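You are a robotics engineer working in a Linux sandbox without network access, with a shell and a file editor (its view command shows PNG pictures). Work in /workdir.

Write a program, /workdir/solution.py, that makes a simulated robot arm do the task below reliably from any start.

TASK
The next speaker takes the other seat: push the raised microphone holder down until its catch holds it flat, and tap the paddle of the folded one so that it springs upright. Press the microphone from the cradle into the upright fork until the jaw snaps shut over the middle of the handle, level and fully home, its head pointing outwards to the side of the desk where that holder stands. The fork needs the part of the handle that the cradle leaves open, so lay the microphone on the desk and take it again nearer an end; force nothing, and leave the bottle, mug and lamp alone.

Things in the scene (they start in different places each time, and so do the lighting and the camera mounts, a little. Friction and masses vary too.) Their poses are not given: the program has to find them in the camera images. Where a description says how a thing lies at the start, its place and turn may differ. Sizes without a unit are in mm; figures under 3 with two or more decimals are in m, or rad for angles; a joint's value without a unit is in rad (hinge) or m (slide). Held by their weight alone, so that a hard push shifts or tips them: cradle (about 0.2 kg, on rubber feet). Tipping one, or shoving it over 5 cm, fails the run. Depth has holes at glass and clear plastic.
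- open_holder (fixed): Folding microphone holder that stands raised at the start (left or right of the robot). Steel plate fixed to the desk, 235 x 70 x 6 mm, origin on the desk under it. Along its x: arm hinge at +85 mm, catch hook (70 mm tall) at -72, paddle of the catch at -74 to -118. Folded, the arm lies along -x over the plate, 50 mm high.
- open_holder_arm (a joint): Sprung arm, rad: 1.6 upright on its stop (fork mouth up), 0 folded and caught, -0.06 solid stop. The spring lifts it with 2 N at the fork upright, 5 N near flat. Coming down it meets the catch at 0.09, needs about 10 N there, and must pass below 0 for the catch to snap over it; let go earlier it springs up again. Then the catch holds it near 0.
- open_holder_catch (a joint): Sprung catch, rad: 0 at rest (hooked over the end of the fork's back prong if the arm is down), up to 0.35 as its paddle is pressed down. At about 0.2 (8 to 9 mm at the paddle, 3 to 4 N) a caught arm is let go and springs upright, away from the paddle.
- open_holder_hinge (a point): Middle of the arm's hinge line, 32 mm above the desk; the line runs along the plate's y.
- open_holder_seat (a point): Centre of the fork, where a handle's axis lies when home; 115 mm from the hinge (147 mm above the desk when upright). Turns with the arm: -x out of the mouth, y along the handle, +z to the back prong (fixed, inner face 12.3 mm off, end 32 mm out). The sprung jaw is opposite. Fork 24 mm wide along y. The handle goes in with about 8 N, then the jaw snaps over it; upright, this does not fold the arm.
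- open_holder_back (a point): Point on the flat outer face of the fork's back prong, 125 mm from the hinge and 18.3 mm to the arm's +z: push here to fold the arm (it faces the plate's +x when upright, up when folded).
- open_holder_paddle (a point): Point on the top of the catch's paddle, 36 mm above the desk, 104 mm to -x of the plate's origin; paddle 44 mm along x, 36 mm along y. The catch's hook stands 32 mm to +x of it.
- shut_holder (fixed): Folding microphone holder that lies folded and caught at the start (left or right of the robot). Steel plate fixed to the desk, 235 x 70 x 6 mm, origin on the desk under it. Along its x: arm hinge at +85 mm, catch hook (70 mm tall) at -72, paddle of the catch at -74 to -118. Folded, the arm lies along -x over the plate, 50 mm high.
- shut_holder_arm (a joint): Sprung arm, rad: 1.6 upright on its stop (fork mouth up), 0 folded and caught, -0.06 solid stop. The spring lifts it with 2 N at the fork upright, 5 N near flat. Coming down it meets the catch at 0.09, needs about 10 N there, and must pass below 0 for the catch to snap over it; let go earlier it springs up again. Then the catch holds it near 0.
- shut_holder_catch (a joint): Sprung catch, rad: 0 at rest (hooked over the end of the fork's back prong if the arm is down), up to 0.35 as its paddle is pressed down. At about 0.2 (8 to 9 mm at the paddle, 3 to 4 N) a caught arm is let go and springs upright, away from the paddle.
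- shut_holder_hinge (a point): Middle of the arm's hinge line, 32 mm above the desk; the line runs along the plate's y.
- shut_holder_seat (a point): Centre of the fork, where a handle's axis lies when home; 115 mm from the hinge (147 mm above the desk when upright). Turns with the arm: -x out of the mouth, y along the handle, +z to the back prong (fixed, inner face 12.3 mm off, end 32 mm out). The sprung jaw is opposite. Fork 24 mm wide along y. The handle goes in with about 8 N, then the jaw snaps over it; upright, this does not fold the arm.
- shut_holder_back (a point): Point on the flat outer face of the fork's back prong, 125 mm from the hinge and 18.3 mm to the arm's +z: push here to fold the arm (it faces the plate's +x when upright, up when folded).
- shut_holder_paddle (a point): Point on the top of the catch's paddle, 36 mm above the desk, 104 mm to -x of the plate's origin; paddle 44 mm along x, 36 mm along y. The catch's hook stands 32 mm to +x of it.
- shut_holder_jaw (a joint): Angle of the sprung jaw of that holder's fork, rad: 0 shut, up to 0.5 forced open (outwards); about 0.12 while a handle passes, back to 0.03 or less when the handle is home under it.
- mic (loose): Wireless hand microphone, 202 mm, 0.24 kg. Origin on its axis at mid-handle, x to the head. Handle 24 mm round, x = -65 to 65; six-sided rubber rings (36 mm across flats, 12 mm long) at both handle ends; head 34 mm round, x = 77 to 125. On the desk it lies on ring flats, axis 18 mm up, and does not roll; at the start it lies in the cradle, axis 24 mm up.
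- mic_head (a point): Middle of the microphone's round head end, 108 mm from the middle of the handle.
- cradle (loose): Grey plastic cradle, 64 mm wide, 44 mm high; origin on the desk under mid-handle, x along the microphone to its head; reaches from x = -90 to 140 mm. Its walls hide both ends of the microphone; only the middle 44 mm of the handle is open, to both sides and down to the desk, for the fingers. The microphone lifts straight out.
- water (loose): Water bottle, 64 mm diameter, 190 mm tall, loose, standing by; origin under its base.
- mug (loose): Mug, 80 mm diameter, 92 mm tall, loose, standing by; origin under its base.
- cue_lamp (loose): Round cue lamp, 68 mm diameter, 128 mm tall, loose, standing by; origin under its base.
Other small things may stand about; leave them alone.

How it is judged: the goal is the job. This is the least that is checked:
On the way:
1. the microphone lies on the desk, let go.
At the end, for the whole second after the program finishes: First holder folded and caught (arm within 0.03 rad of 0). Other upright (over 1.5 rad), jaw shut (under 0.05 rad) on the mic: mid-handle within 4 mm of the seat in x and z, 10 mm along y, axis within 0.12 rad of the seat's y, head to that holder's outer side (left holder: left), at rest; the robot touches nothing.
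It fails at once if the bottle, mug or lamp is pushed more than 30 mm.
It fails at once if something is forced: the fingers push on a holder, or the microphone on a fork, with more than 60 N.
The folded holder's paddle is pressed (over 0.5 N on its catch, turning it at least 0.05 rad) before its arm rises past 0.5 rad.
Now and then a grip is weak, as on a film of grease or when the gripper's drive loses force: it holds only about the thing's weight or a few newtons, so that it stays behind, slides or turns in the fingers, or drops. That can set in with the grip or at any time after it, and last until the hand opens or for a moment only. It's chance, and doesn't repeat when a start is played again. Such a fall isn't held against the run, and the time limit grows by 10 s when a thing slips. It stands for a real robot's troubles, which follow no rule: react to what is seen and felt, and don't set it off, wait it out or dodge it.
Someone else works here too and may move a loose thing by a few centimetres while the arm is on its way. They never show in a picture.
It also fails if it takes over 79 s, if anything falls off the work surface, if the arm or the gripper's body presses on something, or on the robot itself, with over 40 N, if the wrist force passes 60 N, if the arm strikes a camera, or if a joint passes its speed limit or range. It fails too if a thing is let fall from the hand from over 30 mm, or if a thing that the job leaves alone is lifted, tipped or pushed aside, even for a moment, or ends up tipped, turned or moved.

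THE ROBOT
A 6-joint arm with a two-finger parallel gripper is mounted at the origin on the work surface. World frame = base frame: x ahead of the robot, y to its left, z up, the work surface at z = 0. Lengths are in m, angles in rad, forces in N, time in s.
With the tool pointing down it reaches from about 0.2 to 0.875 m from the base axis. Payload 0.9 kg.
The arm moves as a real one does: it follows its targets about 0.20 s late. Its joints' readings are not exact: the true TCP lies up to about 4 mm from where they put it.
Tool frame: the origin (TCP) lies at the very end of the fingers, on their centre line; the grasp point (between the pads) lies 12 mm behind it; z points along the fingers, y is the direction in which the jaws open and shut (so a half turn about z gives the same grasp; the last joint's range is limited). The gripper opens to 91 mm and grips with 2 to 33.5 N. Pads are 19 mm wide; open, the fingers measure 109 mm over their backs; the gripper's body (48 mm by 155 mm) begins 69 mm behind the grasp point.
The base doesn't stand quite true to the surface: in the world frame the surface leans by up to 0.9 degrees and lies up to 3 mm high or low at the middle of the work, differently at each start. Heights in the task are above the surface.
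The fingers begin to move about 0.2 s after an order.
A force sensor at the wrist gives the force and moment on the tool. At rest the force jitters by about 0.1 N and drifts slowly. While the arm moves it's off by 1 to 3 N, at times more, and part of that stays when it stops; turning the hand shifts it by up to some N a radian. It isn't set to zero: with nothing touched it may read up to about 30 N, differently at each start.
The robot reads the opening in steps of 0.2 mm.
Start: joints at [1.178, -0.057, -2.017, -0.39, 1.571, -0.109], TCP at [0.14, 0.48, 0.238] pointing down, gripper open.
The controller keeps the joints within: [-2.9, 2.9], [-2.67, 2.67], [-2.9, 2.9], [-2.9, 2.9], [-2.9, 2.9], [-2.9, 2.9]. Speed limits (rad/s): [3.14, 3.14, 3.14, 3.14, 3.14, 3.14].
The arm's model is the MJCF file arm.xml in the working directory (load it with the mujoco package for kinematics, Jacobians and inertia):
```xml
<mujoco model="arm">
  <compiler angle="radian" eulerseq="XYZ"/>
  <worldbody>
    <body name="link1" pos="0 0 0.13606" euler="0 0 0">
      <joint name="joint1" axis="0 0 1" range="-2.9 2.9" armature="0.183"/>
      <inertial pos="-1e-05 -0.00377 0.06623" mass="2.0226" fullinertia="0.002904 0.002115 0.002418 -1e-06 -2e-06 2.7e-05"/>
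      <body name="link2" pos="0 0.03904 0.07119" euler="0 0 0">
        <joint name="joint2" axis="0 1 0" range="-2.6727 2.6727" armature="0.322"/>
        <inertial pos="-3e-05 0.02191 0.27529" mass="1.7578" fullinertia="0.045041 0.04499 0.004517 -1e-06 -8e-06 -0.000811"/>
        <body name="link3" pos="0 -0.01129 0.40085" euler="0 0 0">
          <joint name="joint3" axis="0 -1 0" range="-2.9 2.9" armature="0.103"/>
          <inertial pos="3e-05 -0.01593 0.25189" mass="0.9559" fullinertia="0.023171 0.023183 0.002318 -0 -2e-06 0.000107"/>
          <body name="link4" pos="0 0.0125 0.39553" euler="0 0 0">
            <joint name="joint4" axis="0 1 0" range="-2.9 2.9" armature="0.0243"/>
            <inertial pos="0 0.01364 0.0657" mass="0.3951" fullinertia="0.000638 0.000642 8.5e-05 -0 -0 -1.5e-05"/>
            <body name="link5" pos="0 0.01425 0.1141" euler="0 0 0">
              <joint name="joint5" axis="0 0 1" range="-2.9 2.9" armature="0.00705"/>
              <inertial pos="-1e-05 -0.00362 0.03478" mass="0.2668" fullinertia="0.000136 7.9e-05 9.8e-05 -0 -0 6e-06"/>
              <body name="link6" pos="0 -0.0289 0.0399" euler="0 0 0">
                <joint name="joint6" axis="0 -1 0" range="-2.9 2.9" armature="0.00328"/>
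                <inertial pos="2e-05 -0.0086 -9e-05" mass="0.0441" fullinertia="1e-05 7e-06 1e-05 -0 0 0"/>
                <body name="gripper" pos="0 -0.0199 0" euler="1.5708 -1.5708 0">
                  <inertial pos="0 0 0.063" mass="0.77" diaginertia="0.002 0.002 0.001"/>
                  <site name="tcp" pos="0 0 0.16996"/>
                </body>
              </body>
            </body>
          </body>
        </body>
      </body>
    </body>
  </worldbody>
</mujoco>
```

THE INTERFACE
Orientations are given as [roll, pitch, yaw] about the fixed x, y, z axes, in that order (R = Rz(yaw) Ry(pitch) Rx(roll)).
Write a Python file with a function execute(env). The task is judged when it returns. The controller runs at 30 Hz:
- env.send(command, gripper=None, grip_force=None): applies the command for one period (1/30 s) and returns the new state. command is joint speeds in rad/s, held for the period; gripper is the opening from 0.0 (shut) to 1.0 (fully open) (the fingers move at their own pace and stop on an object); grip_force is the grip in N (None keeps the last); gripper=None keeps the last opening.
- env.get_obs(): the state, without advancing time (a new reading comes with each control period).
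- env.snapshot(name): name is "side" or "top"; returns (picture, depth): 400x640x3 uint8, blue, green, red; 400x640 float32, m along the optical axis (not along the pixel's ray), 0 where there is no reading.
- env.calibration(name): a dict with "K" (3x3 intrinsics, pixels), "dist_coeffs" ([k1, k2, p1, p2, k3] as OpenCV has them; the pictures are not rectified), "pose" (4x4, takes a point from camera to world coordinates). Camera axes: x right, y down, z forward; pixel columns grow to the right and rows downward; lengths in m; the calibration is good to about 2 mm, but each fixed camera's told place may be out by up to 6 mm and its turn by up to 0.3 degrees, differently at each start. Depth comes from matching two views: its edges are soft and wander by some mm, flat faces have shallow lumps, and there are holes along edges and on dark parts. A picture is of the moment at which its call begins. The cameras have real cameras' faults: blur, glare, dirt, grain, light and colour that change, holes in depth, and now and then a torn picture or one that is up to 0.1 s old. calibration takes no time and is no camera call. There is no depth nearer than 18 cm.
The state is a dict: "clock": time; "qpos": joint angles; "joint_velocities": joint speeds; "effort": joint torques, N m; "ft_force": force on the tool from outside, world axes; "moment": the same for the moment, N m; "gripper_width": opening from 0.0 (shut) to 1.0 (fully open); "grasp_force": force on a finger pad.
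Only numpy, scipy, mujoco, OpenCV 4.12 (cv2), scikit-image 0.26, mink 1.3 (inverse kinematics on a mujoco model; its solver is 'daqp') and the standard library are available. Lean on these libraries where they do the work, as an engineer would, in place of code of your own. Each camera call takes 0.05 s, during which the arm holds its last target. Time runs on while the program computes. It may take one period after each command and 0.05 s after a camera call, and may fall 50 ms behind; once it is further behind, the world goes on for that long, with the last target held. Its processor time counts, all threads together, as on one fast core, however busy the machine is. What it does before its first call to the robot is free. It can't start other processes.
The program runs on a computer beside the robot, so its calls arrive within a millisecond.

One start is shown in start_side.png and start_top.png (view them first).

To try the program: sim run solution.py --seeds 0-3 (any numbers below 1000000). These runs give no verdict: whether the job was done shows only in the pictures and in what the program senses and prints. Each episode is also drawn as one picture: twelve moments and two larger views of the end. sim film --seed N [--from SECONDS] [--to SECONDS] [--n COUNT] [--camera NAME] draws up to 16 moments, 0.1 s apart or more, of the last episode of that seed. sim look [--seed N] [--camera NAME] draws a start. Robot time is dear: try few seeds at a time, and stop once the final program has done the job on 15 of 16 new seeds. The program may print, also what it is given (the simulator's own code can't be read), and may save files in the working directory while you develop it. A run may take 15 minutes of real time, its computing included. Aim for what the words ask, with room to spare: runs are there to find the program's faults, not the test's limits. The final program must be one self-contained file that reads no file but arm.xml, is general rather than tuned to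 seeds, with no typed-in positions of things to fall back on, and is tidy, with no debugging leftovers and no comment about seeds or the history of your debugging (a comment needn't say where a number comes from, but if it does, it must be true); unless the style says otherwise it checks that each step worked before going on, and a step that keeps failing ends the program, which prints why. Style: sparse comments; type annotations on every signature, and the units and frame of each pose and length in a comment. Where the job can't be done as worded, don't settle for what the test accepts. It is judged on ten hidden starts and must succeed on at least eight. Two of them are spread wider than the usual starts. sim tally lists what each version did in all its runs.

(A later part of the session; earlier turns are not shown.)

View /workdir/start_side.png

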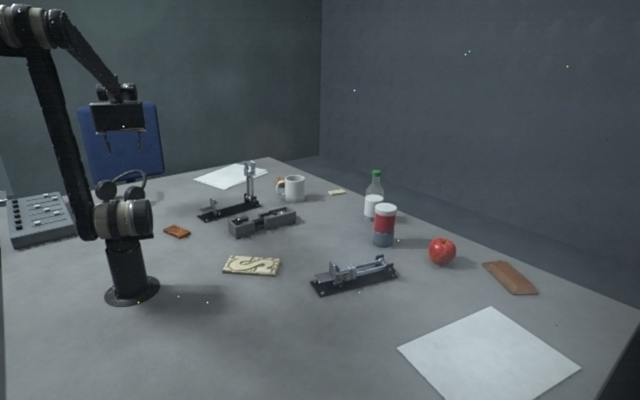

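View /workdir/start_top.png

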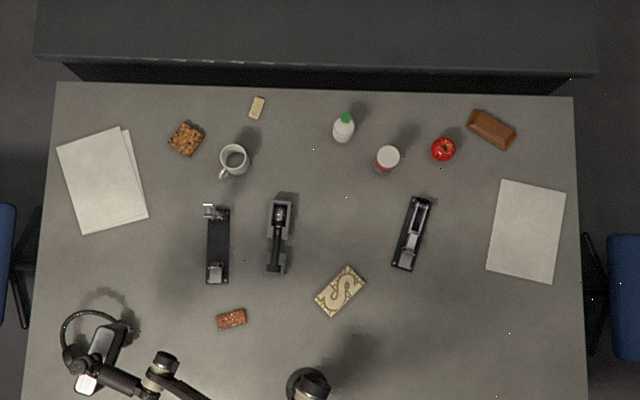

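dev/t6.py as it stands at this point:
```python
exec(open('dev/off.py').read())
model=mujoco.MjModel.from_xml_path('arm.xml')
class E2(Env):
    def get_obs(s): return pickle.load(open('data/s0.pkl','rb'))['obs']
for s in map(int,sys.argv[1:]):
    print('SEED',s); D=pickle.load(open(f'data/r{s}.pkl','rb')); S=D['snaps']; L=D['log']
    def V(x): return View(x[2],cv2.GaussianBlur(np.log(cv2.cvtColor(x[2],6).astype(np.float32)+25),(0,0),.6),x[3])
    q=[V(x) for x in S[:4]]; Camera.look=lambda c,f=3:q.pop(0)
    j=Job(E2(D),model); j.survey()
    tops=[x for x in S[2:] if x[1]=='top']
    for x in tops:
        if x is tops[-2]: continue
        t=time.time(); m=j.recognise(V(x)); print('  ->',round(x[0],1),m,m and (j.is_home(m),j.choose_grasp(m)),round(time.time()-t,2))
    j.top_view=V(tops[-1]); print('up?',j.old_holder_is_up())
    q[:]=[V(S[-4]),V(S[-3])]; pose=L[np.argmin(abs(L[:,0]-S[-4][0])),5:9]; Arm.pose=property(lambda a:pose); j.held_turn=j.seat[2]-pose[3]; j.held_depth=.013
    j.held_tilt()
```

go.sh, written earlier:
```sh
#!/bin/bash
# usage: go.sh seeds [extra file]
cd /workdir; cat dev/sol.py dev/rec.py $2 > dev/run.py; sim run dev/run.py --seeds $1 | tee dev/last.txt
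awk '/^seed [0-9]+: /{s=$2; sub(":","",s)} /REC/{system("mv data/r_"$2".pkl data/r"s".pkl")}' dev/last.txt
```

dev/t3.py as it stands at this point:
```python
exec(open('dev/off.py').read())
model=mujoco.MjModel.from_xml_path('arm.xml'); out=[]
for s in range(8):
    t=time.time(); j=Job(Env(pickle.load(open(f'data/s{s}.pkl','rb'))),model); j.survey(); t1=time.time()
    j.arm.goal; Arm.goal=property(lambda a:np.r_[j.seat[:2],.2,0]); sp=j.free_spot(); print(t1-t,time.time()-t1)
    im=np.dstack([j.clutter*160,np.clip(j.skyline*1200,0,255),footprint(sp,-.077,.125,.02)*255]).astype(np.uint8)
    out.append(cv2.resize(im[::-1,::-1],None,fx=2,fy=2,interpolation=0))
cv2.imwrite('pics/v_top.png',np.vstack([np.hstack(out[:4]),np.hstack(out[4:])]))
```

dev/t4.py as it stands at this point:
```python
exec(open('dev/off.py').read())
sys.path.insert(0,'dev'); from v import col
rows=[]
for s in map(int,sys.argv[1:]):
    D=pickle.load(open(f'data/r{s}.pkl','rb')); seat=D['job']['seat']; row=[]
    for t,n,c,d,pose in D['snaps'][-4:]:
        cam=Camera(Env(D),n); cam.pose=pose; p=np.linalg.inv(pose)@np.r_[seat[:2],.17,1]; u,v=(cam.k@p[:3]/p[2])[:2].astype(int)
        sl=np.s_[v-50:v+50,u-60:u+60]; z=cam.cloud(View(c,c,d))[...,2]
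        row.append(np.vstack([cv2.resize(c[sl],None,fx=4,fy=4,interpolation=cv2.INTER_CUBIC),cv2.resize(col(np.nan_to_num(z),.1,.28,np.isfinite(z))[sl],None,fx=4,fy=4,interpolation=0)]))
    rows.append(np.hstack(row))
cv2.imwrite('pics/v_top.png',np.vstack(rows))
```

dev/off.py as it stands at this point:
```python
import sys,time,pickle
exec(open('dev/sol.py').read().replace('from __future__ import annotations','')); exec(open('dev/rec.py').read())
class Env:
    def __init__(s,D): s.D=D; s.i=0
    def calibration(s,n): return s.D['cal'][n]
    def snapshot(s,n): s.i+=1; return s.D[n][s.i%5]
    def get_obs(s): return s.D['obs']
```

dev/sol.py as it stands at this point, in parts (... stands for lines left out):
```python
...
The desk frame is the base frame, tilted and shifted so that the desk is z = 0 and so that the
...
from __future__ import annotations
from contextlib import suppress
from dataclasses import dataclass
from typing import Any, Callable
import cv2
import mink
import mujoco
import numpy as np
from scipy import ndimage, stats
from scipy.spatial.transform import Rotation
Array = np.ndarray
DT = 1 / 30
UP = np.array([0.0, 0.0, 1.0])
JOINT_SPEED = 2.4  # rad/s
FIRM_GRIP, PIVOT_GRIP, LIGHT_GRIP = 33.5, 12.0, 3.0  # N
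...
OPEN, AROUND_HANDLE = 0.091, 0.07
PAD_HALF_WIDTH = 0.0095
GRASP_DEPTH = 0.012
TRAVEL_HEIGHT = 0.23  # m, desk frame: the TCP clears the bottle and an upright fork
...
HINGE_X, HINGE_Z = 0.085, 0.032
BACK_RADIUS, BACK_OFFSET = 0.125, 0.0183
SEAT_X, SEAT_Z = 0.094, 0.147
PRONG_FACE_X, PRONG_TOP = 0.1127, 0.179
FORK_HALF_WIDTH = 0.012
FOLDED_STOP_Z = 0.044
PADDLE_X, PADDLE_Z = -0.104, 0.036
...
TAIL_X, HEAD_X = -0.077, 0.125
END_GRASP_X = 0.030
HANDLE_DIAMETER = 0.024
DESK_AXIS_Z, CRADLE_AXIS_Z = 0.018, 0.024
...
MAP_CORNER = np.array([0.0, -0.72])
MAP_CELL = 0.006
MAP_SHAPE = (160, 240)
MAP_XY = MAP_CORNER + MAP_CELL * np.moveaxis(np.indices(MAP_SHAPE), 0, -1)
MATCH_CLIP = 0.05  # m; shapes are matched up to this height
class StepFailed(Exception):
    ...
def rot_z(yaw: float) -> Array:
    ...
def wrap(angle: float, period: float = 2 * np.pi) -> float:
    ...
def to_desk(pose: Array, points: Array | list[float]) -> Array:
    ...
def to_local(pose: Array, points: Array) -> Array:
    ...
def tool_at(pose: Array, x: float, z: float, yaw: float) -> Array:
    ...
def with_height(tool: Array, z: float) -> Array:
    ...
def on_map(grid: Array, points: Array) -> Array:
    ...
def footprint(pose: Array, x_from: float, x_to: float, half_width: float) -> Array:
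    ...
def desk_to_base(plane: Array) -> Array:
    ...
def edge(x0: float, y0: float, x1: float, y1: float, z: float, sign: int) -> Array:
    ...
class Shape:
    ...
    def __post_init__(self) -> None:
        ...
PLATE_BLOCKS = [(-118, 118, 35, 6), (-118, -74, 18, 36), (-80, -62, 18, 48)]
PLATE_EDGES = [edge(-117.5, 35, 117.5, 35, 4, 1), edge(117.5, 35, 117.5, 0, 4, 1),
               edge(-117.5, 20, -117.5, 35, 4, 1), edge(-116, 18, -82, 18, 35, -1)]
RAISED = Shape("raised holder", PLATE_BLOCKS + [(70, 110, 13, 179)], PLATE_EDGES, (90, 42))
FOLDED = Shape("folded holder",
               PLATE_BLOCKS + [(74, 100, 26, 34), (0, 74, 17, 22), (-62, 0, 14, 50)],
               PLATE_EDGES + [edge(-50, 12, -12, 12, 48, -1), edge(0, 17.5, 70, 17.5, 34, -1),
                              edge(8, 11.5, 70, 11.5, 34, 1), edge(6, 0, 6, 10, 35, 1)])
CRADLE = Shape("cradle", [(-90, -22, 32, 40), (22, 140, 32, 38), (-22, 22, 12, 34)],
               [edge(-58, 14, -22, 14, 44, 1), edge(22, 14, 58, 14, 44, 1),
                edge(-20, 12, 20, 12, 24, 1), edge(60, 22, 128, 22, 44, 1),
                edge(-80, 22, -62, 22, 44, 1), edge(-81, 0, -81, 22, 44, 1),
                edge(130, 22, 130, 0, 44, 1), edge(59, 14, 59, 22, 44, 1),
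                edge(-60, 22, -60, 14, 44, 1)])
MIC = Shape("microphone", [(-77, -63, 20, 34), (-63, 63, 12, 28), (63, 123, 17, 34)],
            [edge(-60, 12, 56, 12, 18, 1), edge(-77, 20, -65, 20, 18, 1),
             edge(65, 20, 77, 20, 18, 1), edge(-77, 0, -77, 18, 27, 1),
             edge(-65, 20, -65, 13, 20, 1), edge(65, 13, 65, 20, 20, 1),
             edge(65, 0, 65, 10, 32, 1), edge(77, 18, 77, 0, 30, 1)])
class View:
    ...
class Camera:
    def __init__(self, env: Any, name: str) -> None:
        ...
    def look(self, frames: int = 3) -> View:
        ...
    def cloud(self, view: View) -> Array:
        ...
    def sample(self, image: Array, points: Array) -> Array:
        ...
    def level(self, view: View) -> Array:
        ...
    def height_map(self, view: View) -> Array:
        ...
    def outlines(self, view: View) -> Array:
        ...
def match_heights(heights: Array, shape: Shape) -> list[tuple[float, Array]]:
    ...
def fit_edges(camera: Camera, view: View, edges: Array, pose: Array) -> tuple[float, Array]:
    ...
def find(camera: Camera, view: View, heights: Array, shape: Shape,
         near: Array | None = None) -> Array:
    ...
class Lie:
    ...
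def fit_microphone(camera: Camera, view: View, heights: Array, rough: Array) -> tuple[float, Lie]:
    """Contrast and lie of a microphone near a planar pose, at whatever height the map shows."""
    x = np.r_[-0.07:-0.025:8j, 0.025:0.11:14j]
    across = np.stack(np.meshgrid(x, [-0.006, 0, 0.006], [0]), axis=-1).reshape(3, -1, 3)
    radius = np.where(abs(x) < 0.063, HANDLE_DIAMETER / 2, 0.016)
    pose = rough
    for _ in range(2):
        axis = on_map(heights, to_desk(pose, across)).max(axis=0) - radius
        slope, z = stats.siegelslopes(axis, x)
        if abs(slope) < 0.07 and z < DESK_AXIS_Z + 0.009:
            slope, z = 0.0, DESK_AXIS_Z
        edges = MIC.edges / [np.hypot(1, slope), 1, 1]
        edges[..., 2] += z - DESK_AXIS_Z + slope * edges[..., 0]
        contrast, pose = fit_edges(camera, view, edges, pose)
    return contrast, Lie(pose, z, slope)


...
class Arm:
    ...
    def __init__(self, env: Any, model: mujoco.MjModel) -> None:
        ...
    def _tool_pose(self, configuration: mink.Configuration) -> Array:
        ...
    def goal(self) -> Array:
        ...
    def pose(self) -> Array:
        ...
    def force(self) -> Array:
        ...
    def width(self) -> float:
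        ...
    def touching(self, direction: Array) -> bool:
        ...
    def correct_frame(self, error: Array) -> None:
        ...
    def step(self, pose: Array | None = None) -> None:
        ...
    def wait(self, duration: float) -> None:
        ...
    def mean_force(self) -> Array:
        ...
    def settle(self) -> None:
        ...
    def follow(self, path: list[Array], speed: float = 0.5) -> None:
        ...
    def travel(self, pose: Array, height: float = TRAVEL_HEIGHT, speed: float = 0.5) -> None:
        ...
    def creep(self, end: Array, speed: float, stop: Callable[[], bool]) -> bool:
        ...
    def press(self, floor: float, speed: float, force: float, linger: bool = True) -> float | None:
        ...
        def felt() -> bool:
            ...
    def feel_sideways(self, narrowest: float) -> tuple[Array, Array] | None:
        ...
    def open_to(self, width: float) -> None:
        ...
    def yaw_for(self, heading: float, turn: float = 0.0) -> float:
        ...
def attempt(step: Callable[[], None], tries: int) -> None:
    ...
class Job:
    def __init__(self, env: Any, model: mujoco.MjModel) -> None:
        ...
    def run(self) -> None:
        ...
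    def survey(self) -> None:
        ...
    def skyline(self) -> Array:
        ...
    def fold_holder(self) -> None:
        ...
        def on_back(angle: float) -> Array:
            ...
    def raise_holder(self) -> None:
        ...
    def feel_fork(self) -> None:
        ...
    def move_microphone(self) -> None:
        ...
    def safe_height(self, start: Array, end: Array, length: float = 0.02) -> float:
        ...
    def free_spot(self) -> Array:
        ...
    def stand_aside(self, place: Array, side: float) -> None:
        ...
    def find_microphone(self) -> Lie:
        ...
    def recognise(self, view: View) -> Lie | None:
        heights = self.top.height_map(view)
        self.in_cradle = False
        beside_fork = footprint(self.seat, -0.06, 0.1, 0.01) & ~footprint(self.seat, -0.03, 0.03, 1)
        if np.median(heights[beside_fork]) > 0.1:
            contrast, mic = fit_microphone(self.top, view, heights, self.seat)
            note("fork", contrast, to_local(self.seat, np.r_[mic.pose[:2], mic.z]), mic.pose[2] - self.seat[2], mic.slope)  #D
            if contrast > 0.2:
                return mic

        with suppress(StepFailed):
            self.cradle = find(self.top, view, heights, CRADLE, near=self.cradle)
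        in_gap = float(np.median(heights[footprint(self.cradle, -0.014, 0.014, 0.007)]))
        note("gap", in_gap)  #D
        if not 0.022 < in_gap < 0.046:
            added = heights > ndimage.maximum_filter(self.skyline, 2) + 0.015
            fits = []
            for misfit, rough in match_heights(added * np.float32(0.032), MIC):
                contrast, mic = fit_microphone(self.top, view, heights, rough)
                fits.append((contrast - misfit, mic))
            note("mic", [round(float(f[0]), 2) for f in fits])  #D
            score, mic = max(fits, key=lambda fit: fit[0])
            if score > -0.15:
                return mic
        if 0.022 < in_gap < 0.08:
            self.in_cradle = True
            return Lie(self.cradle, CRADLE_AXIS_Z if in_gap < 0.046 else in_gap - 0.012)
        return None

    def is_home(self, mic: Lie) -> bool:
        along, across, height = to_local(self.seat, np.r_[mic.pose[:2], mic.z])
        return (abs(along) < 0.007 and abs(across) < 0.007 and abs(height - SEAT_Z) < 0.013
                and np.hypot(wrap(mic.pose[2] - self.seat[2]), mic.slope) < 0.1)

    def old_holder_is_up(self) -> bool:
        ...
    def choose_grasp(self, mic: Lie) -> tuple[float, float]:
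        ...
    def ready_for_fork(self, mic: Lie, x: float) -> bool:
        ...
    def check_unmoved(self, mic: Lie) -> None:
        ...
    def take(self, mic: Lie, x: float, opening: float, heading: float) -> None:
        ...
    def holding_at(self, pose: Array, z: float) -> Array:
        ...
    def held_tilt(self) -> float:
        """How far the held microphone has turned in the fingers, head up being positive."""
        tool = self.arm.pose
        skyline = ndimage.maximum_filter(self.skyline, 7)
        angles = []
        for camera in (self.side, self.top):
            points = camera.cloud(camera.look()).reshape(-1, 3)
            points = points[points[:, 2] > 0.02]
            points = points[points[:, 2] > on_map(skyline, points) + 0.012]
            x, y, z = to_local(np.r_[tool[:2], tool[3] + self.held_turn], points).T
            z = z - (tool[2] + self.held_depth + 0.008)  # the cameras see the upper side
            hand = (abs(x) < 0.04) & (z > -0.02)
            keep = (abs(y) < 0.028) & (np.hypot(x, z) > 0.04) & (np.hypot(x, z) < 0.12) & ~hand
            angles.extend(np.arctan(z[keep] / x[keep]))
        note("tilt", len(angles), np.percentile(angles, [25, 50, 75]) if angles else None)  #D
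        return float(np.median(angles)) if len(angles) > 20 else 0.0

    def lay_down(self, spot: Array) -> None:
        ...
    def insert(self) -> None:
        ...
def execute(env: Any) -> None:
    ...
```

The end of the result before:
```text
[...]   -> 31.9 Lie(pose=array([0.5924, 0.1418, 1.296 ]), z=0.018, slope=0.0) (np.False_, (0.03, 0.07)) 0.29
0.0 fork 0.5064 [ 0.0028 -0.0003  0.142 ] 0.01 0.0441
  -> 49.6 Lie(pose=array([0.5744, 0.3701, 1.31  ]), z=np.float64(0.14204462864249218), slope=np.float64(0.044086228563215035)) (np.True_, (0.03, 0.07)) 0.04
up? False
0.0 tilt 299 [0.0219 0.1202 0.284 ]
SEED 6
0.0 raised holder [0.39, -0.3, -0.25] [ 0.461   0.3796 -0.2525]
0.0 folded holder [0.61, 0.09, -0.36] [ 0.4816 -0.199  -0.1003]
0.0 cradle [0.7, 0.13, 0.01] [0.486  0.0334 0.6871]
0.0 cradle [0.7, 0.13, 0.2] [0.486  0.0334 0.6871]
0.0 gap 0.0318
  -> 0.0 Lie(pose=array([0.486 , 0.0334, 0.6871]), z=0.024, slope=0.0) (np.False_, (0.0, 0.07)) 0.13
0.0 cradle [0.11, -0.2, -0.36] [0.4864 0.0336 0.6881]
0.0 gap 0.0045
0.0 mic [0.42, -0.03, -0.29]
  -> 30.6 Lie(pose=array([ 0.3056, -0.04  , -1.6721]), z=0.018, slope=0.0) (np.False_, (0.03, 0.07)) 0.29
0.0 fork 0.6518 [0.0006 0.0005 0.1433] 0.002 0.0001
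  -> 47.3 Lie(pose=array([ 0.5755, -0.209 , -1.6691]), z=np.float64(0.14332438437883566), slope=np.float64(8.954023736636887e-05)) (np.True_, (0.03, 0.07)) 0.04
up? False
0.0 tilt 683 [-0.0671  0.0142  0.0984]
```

```bash
cd /workdir; cat > dev/t7.py <<'E'
exec(open('dev/off.py').read())
np.set_printoptions(precision=0)
X=np.arange(-.07,.12,.012)
for s in (3,4,5,6):
    D=pickle.load(open(f'data/r{s}.pkl','rb')); S=D['snaps']; L=D['log']; seat=D['job']['seat']+[.0054,0,0]
    def prof(x,pose,z0):
        cam=Camera(Env(D),x[1]); cam.pose=x[4]; H=cam.height_map(View(0,0,x[3]))
        ac=np.stack(np.meshgrid(X,[-.006,0,.006],[0]),-1).reshape(3,-1,3); return (on_map(H,to_desk(pose,ac)).max(0)-z0)*1e3
    tops=[x for x in S if x[1]=='top']
    print(s,'desk',prof(tops[-3],D['job']['mic'],.018)); print(s,'fork',prof(tops[-1],seat,.147))
    tool=L[np.argmin(abs(L[:,0]-S[-4][0])),5:9]
    for x in S[-4:]:
        cam=Camera(Env(D),x[1]); cam.pose=x[4]; p=to_local(np.r_[tool[:2]+[.0055,0],seat[2]],cam.cloud(View(0,0,x[3])).reshape(-1,3))-[0,0,tool[2]+.013 if x[0]==S[-4][0] else .147]
        out=[]
        for a,b in((-.11,-.05),(.04,.1)):
            m=(p[:,0]>a)&(p[:,0]<b)&(abs(p[:,1])<.028)&(abs(p[:,2])<.035); out+=[m.sum(),np.percentile(p[m,2],[25,50,75,90])*1e3 if m.any() else None]
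        print('    ',x[1],'hand' if x[0]==S[-4][0] else 'fork',*out)
E
python dev/t7.py
```

```text
3 desk [13.  7. 13.  9. 13. 16.  6.  8. 11.  7. 12. 10. 17. 21. 20. 15.]
3 fork [13.  5.  7.  5.  6. 13. 11.  1. -0. -3.  3. 16. 21. 16. 15.  4.]
     side hand 55 [-6.  1.  5.  8.] 7 [-11.  -4.   1.   3.]
     top hand 166 [-12.   1.   7.  11.] 37 [-7. -2. 13. 22.]
     side fork 99 [-10.  -2.   4.   8.] 26 [-5.  4. 10. 11.]
     top fork 150 [-12.  -2.   5.   9.] 164 [-8.  6. 13. 17.]
4 desk [ 5. 11. 10. 11.  9.  3.  2.  5.  6.  8.  6. 14. 16. 14. 13. 15.]
4 fork [ 1.  9. -2. -1. -1.  5.  8.  3.  5.  5.  1. -0. 11. 13. 15. 13.]
     side hand 125 [-4.  2.  6.  8.] 196 [ 0.  6. 10. 12.]
     top hand 135 [-12.  -4.   0.   4.] 90 [ 2. 14. 19. 23.]
     side fork 124 [-2.  5.  8. 12.] 197 [-1.  6. 11. 13.]
     top fork 136 [-15.  -5.   2.   6.] 220 [-10.   4.  12.  14.]
5 desk [ 6.  8. 10. 14. 10. 17. 13.  9.  7.  9.  4.  5. 12. 14. 14. 12.]
5 fork [-5.  6.  9.  9.  4.  8. 11.  5.  8.  3.  5. 10. 16. 12. 15. 14.]
     side hand 52 [-4.  3.  6.  7.] 15 [-2.  5. 11. 19.]
     top hand 162 [-10.  -1.   5.  12.] 0 None
     side fork 77 [-8.  2.  9. 12.] 13 [-9.  2.  6. 10.]
     top fork 139 [-15.  -1.   5.  10.] 178 [-10.   6.  13.  16.]
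6 desk [-2. 12.  9. 10. 11. 12. 12. 13. 14. 16. 14. 17. 16. 11. 13. 15.]
6 fork [-36.  10.   2.   9.  10.   9.  14.   7.   8.   9.   8.  14.  14.  15.  14.   3.]
     side hand 112 [ 1.  5.  8. 10.] 175 [-0.  5. 10. 12.]
     top hand 159 [-6.  6. 11. 14.] 160 [-2.  9. 14. 17.]
     side fork 151 [-4.  5. 10. 13.] 170 [ 1.  7. 12. 15.]
     top fork 158 [-9.  2.  6. 11.] 149 [-7.  5. 11. 15.]
```

```bash
cd /workdir; python - <<'E'
s=open('dev/sol.py').read()
def rep(a,b):
    global s
    assert s.count(a)==1,(a,s.count(a)); s=s.replace(a,b)
rep("radius = np.where(abs(x) < 0.063, HANDLE_DIAMETER / 2, 0.016)","radius = np.where(abs(x) < 0.063, 0.008, 0.014)  # soft depth makes thin parts thinner")
rep("z < DESK_AXIS_Z + 0.009","z < DESK_AXIS_Z + 0.011")
rep("z = z - (tool[2] + self.held_depth + 0.008)  # the cameras see the upper side","z = z - (tool[2] + self.held_depth + 0.004 + 0.035 * x)  # its upper side is seen")
rep('''                fits.append((contrast - misfit, mic))
''','''                head = added[footprint(mic.pose, 0.085, 0.115, 0.01)].mean()
                fits.append((contrast - misfit + 0.5 * (head - 1), mic))
''')
s=s.replace("0.022 < in_gap","0.018 < in_gap")
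rep("mic.slope) < 0.1)\n\n    def old","mic.slope) < 0.11)\n\n    def old")
open('dev/sol.py','w').write(s)
E
python dev/t6.py 3 4 5 6 | grep -E "mic|fork|tilt"
cat > dev/fault.py <<'E'

_FAULTS=[('lay',1,0.25,0.45,'open'),('insert',1,1.0,1.0,'weak'),('insert',1,5.0,2.5,'weak'),('insert',1,1.7,0.45,'open')]
import os
_n=int(open('dev/fault_n').read()); open('dev/fault_n','w').write(str(_n+1)); _F=eval(open('dev/fault_list').read())[_n]; print('FAULT',_F)
class _FE:
    def __init__(s,e): s.e=e
    def __getattr__(s,n): return getattr(s.e,n)
    def send(s,v,g=None,f=None):
        m=[t for t,n in _D['mark'] if n==_F[0]]
        if len(m)>=_F[1] and 0<_T[0]-m[_F[1]-1]-_F[2]<_F[3] and g==0:
            if _F[4]=='open': g=.45
            else: f=2.0
        return s.e.send(v,g,f)
_ex2=execute
def execute(env): _ex2(_FE(env))
E
echo 0 > dev/fault_n; echo "[('lay',1,0.0,0.35,'open'),('insert',1,0.6,1.2,'weak'),('insert',1,4.0,3.0,'weak'),('insert',1,1.3,0.35,'open')]" > dev/fault_list
for s in 7 8 9 10; do dev/go.sh $s dev/fault.py | grep -vE "error mm|holder \[|gone|spot"; done
```

```text
0.0 mic [0.37, -0.26, -0.41]
0.0 fork 0.6484 [ 0.0012 -0.0008  0.1454] 0.001 0.0199
0.0 tilt 315 [-0.0833  0.0124  0.1688]
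0.0 mic [0.34, -0.05, -0.45]
0.0 mic [0.34, -0.01, -0.74]
0.0 fork 0.6229 [0.0016 0.0003 0.1406] 0.002 0.033
0.0 tilt 636 [-0.0479  0.0307  0.1274]
0.0 mic [0.23, -0.38, -0.48]
0.0 fork 0.5051 [ 0.0019 -0.0003  0.1448] 0.012 0.0327
0.0 tilt 291 [-0.0623  0.0211  0.1834]
0.0 mic [0.39, -0.11, -0.35]
0.0 fork 0.6505 [ 0.0004 -0.0004  0.1473] 0.008 -0.0082
0.0 tilt 685 [-0.1055 -0.0255  0.0851]
seed 7: ran (57.79 s, 0.99 s of it while the program computed)
  peaks (forces smoothed over 0.04 s; joint_speed as a share of its limit): {'wrist_N': 26.88, 'joint_speed': 0.77}
  printed:
    FAULT ('lay', 1, 0.0, 0.35, 'open')
    0.0 cradle [0.67, 0.01, 0.24] [ 0.5586 -0.0904 -0.2498]
    0.0 fold
    9.1 stop 0.0409 [ 0.5844 -0.006   0.0888] 0.0
    9.2 paddle
    13.3 feel
    19.6 take 0.0 0.07
    24.7 gripped 0.0232 [-0.5797 -0.3983  0.5328] [-0.0008 -0.0013 -0.001  -0.0007]
    25.5 lay
    26.3 failed the microphone slipped out of the fingers
    trying again: the microphone slipped out of the fingers
    28.1 find
    28.1 cradle [0.66, 0.09, -0.11] [ 0.5604 -0.0846 -0.2488]
    28.1 gap 0.03
    28.1 found Lie(pose=array([ 0.5604, -0.0846, -0.2488]), z=0.024, slope=0.0)
    28.1 take 0.0 0.07
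    32.8 gripped 0.0232 [-0.373  -0.3156  0.0307] [-0.0002 -0.0013 -0.0005  0.0013]
    33.6 lay
    36.0 tilt 834 [-0.1345 -0.0119  0.0556]
    38.8 laid 0.0056 0.0055
    40.9 find
    40.9 cradle [0.07, -0.2, -0.36] [ 0.5602 -0.085  -0.2498]
    40.9 gap 0.0025
    40.9 mic [0.25, -0.3, -0.8]
    40.9 found Lie(pose=array([ 0.3326, -0.3546,  1.7653]), z=0.018, slope=0.0)
    40.9 take 0.03 0.07
    45.7 gripped 0.0232 [ 0.3379 -0.4563 -0.5123] [ 0.0004  0.0006 -0.0007  0.0007]
    46.5 insert
    50.0 tilt 318 [-0.0108  0.0738  0.1721]
    53.8 home 0.1324 [0.5842 0.3061 0.1343 1.7666] [0.5854 0.3069 0.1323 1.765 ]
    56.1 find
    56.1 fork 0.5523 [-0.0008 -0.0009  0.1429] 0.005 0.0395
    56.1 found Lie(pose=array([0.591 , 0.2761, 1.7716]), z=np.float64(0.1428874392855244), slope=np.float64(0.03954705621233572))
    done: the microphone is in the upright holder
    REC bcbc44
seed 7 drawn, picture: /workdir/pics/film_16_7.png
1 run
seed 8: ran (62.69 s, 1.12 s of it while the program computed)
  peaks (forces smoothed over 0.04 s; joint_speed as a share of its limit): {'wrist_N': 39.67, 'joint_speed': 0.61}
  printed:
    FAULT ('insert', 1, 0.6, 1.2, 'weak')
    0.0 cradle [0.69, 0.11, 0.05] [ 0.4656 -0.118  -0.4863]
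    0.0 fold
    7.9 stop 0.0416 [-0.0519 -0.3252 -0.0739] 0.0
    8.0 paddle
    12.7 feel
    19.1 take 0.0 0.07
    23.9 gripped 0.0232 [-1.173  -1.6315  0.6543] [-0.0011 -0.0014 -0.0013  0.0013]
    24.7 lay
    26.4 tilt 889 [-0.0705  0.0457  0.1513]
    28.9 laid 0.0041 0.0047
    30.9 find
    30.9 cradle [0.15, -0.17, -0.36] [ 0.466  -0.117  -0.4913]
    30.9 gap 0.0065
    30.9 mic [0.32, -0.29, -1.01]
    30.9 found Lie(pose=array([ 0.3134, -0.224 , -1.6531]), z=0.018, slope=0.0)
    30.9 take 0.03 0.07
    35.8 gripped 0.0232 [-0.7353  0.6179  1.48  ] [-0.0009  0.0001 -0.001   0.0018]
    36.6 insert
    39.2 tilt 283 [0.4368 0.5644 0.7032]
    39.2 failed the microphone has turned in the fingers
    39.2 lay
    41.6 tilt 513 [0.624  0.86   1.1328]
    trying again: the microphone slipped out of the fingers
    46.7 find
    46.7 cradle [0.16, -0.16, -0.21] [ 0.466  -0.117  -0.4893]
    46.7 gap 0.0038
    46.7 mic [0.25, -0.32, -0.84]
    46.7 found Lie(pose=array([ 0.3024, -0.2304, -1.6281]), z=0.018, slope=0.0)
    46.7 take 0.03 0.07
    51.4 gripped 0.0232 [-2.7106  0.76    2.8663] [-0.001   0.0002 -0.0011  0.0051]
    52.2 insert
    54.9 tilt 756 [-0.0873  0.0093  0.1075]
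    58.6 home 0.1329 [ 0.6043 -0.4007  0.1339 -1.6501] [ 0.6055 -0.4017  0.1328 -1.6488]
    61.0 find
    61.0 fork 0.6144 [ 0.002  -0.0002  0.1466] -0.003 -0.0092
    61.0 found Lie(pose=array([ 0.6063, -0.3728, -1.6531]), z=np.float64(0.1465794814697068), slope=np.float64(-0.009153147807262223))
    done: the microphone is in the upright holder
    REC 286fae
seed 8 drawn, picture: /workdir/pics/film_17_8.png
1 run
seed 9: ran (71.06 s, 1.12 s of it while the program computed)
  peaks (forces smoothed over 0.04 s; joint_speed as a share of its limit): {'wrist_N': 25.21, 'joint_speed': 0.61}
  printed:
    FAULT ('insert', 1, 4.0, 3.0, 'weak')
    0.0 cradle [0.63, 0.1, 0.02] [ 0.599  -0.102  -0.2588]
    0.0 fold
    8.6 stop 0.0468 [-0.1708  0.3076 -0.0931] 0.0
    8.7 paddle
    12.8 feel
    19.5 take 0.0 0.07
    24.4 gripped 0.0232 [-0.1204  0.5433  0.6907] [ 0.      0.0026 -0.0011  0.0055]
    25.2 lay
    27.8 tilt 596 [-0.2104 -0.1095 -0.0085]
    30.5 laid 0.0091 0.0049
    32.5 find
    32.5 cradle [-0.43, -0.03, -0.4] [ 0.5984 -0.1036 -0.2618]
    32.5 gap 0.0014
    32.5 mic [0.42, -0.23, -0.29]
    32.5 found Lie(pose=array([0.419 , 0.0234, 1.8046]), z=0.018, slope=0.0)
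    32.5 take 0.03 0.07
    37.3 gripped 0.0232 [ 0.7038 -0.2997  1.3809] [-0.     -0.0002 -0.0004  0.0035]
    38.1 insert
    40.7 tilt 371 [-0.0237  0.0654  0.2048]
    45.1 home None [0.6851 0.2412 0.1346 1.8196] [0.6855 0.2425 0.12   1.8197]
    46.5 failed the handle did not snap home in the fork
    46.5 lay
    48.7 tilt 492 [-0.8295 -0.7415 -0.6374]
    52.9 laid 0.0041 0.0056
    trying again: the handle did not snap home in the fork
    55.0 find
    55.0 cradle [-0.39, -0.01, -0.39] [ 0.5986 -0.1036 -0.2618]
    55.0 gap 0.0047
    55.0 mic [0.36, -0.24, -0.51]
    55.0 found Lie(pose=array([0.4214, 0.0374, 1.8046]), z=0.018, slope=0.0)
    55.0 take 0.03 0.07
    59.8 gripped 0.0232 [0.2699 0.0424 1.2152] [-0.0001 -0.0002 -0.0005  0.0036]
    60.6 insert
    63.2 tilt 398 [-0.0569  0.0229  0.1726]
    66.9 home 0.1332 [0.6851 0.2412 0.1345 1.8196] [0.6861 0.2422 0.1332 1.8189]
    69.4 find
    69.4 fork 0.4974 [-0.0015 -0.      0.1456] 0.005 0.0276
    69.4 found Lie(pose=array([0.6929, 0.2107, 1.8246]), z=np.float64(0.14559175183393697), slope=np.float64(0.027557706140651908))
    done: the microphone is in the upright holder
    REC 87c2b4
seed 9 drawn, picture: /workdir/pics/film_18_9.png
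1 run
seed 10: ran (77.91 s, 1.41 s of it while the program computed)
  peaks (forces smoothed over 0.04 s; joint_speed as a share of its limit): {'wrist_N': 25.91, 'joint_speed': 0.71}
  printed:
    FAULT ('insert', 1, 1.3, 0.35, 'open')
    0.0 cradle [0.68, 0.03, 0.27] [ 0.4854 -0.0844 -0.3021]
    0.0 fold
    8.5 stop 0.0377 [ 0.1079 -0.0902 -0.131 ] 0.0
    8.6 paddle
    12.9 feel
    19.2 take 0.0 0.07
    24.0 gripped 0.0232 [0.2632 0.9302 1.3326] [-0.0002  0.0006 -0.0008  0.0025]
    24.8 lay
    26.4 tilt 992 [-0.1067  0.0272  0.128 ]
    28.9 laid 0.0047 0.0052
    31.0 find
    31.0 cradle [0.1, -0.2, -0.43] [ 0.4856 -0.0846 -0.3071]
    31.0 gap 0.0033
    31.0 mic [0.44, -0.19, -0.55]
    31.0 found Lie(pose=array([ 0.2896, -0.1324, -1.3793]), z=0.018, slope=0.0)
    31.0 take 0.03 0.07
    35.8 gripped 0.0232 [-0.2202  0.5765  0.9656] [-0.0012 -0.0006 -0.0007  0.0013]
    36.6 insert
    38.7 failed the microphone slipped out of the fingers
    trying again: the microphone slipped out of the fingers
    40.4 find
    40.4 cradle [0.04, -0.26, -0.38] [ 0.4856 -0.0846 -0.3071]
    40.4 gap 0.0007
    40.4 mic [0.2, -0.3, -0.98]
    40.4 found Lie(pose=array([ 0.4566, -0.3076, -2.0021]), z=0.018, slope=0.0)
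    40.4 take 0.045 0.07
    45.2 gripped 0.0232 [0.8707 0.1895 2.522 ] [ 0.0011  0.0012 -0.0003  0.0048]
    46.0 insert
    48.1 tilt 609 [-0.0468  0.0331  0.146 ]
    52.6 home None [ 0.5413 -0.3706  0.1347 -1.3683] [ 0.5426 -0.3738  0.1249 -1.3681]
    54.0 failed the handle did not snap home in the fork
    54.0 lay
    56.1 tilt 782 [-0.1734 -0.0745  0.0945]
    59.9 laid -0.0003 0.0057
    trying again: the handle did not snap home in the fork
    62.0 find
    62.0 cradle [0.05, -0.24, -0.41] [ 0.4856 -0.0846 -0.3071]
    62.0 gap 0.0008
    62.0 mic [0.39, -0.19, -0.85]
    62.0 found Lie(pose=array([ 0.2904, -0.1324, -1.3843]), z=0.018, slope=0.0)
    62.0 take 0.03 0.07
    66.8 gripped 0.0232 [-0.1339  0.2839  0.5224] [-0.0014 -0.0007 -0.0008  0.0021]
    67.7 insert
    70.2 tilt 681 [-0.0543  0.0103  0.0987]
    73.9 home 0.1336 [ 0.5383 -0.3559  0.1342 -1.3683] [ 0.5396 -0.3568  0.1335 -1.3645]
    76.2 find
    76.2 fork 0.6615 [0.0011 0.0004 0.1426] -0.003 0.0568
    76.2 found Lie(pose=array([ 0.5329, -0.3275, -1.3713]), z=np.float64(0.14255028253500002), slope=np.float64(0.05676144744045681))
    done: the microphone is in the upright holder
    REC f1612a
seed 10 drawn, picture: /workdir/pics/film_19_10.png
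1 run
```

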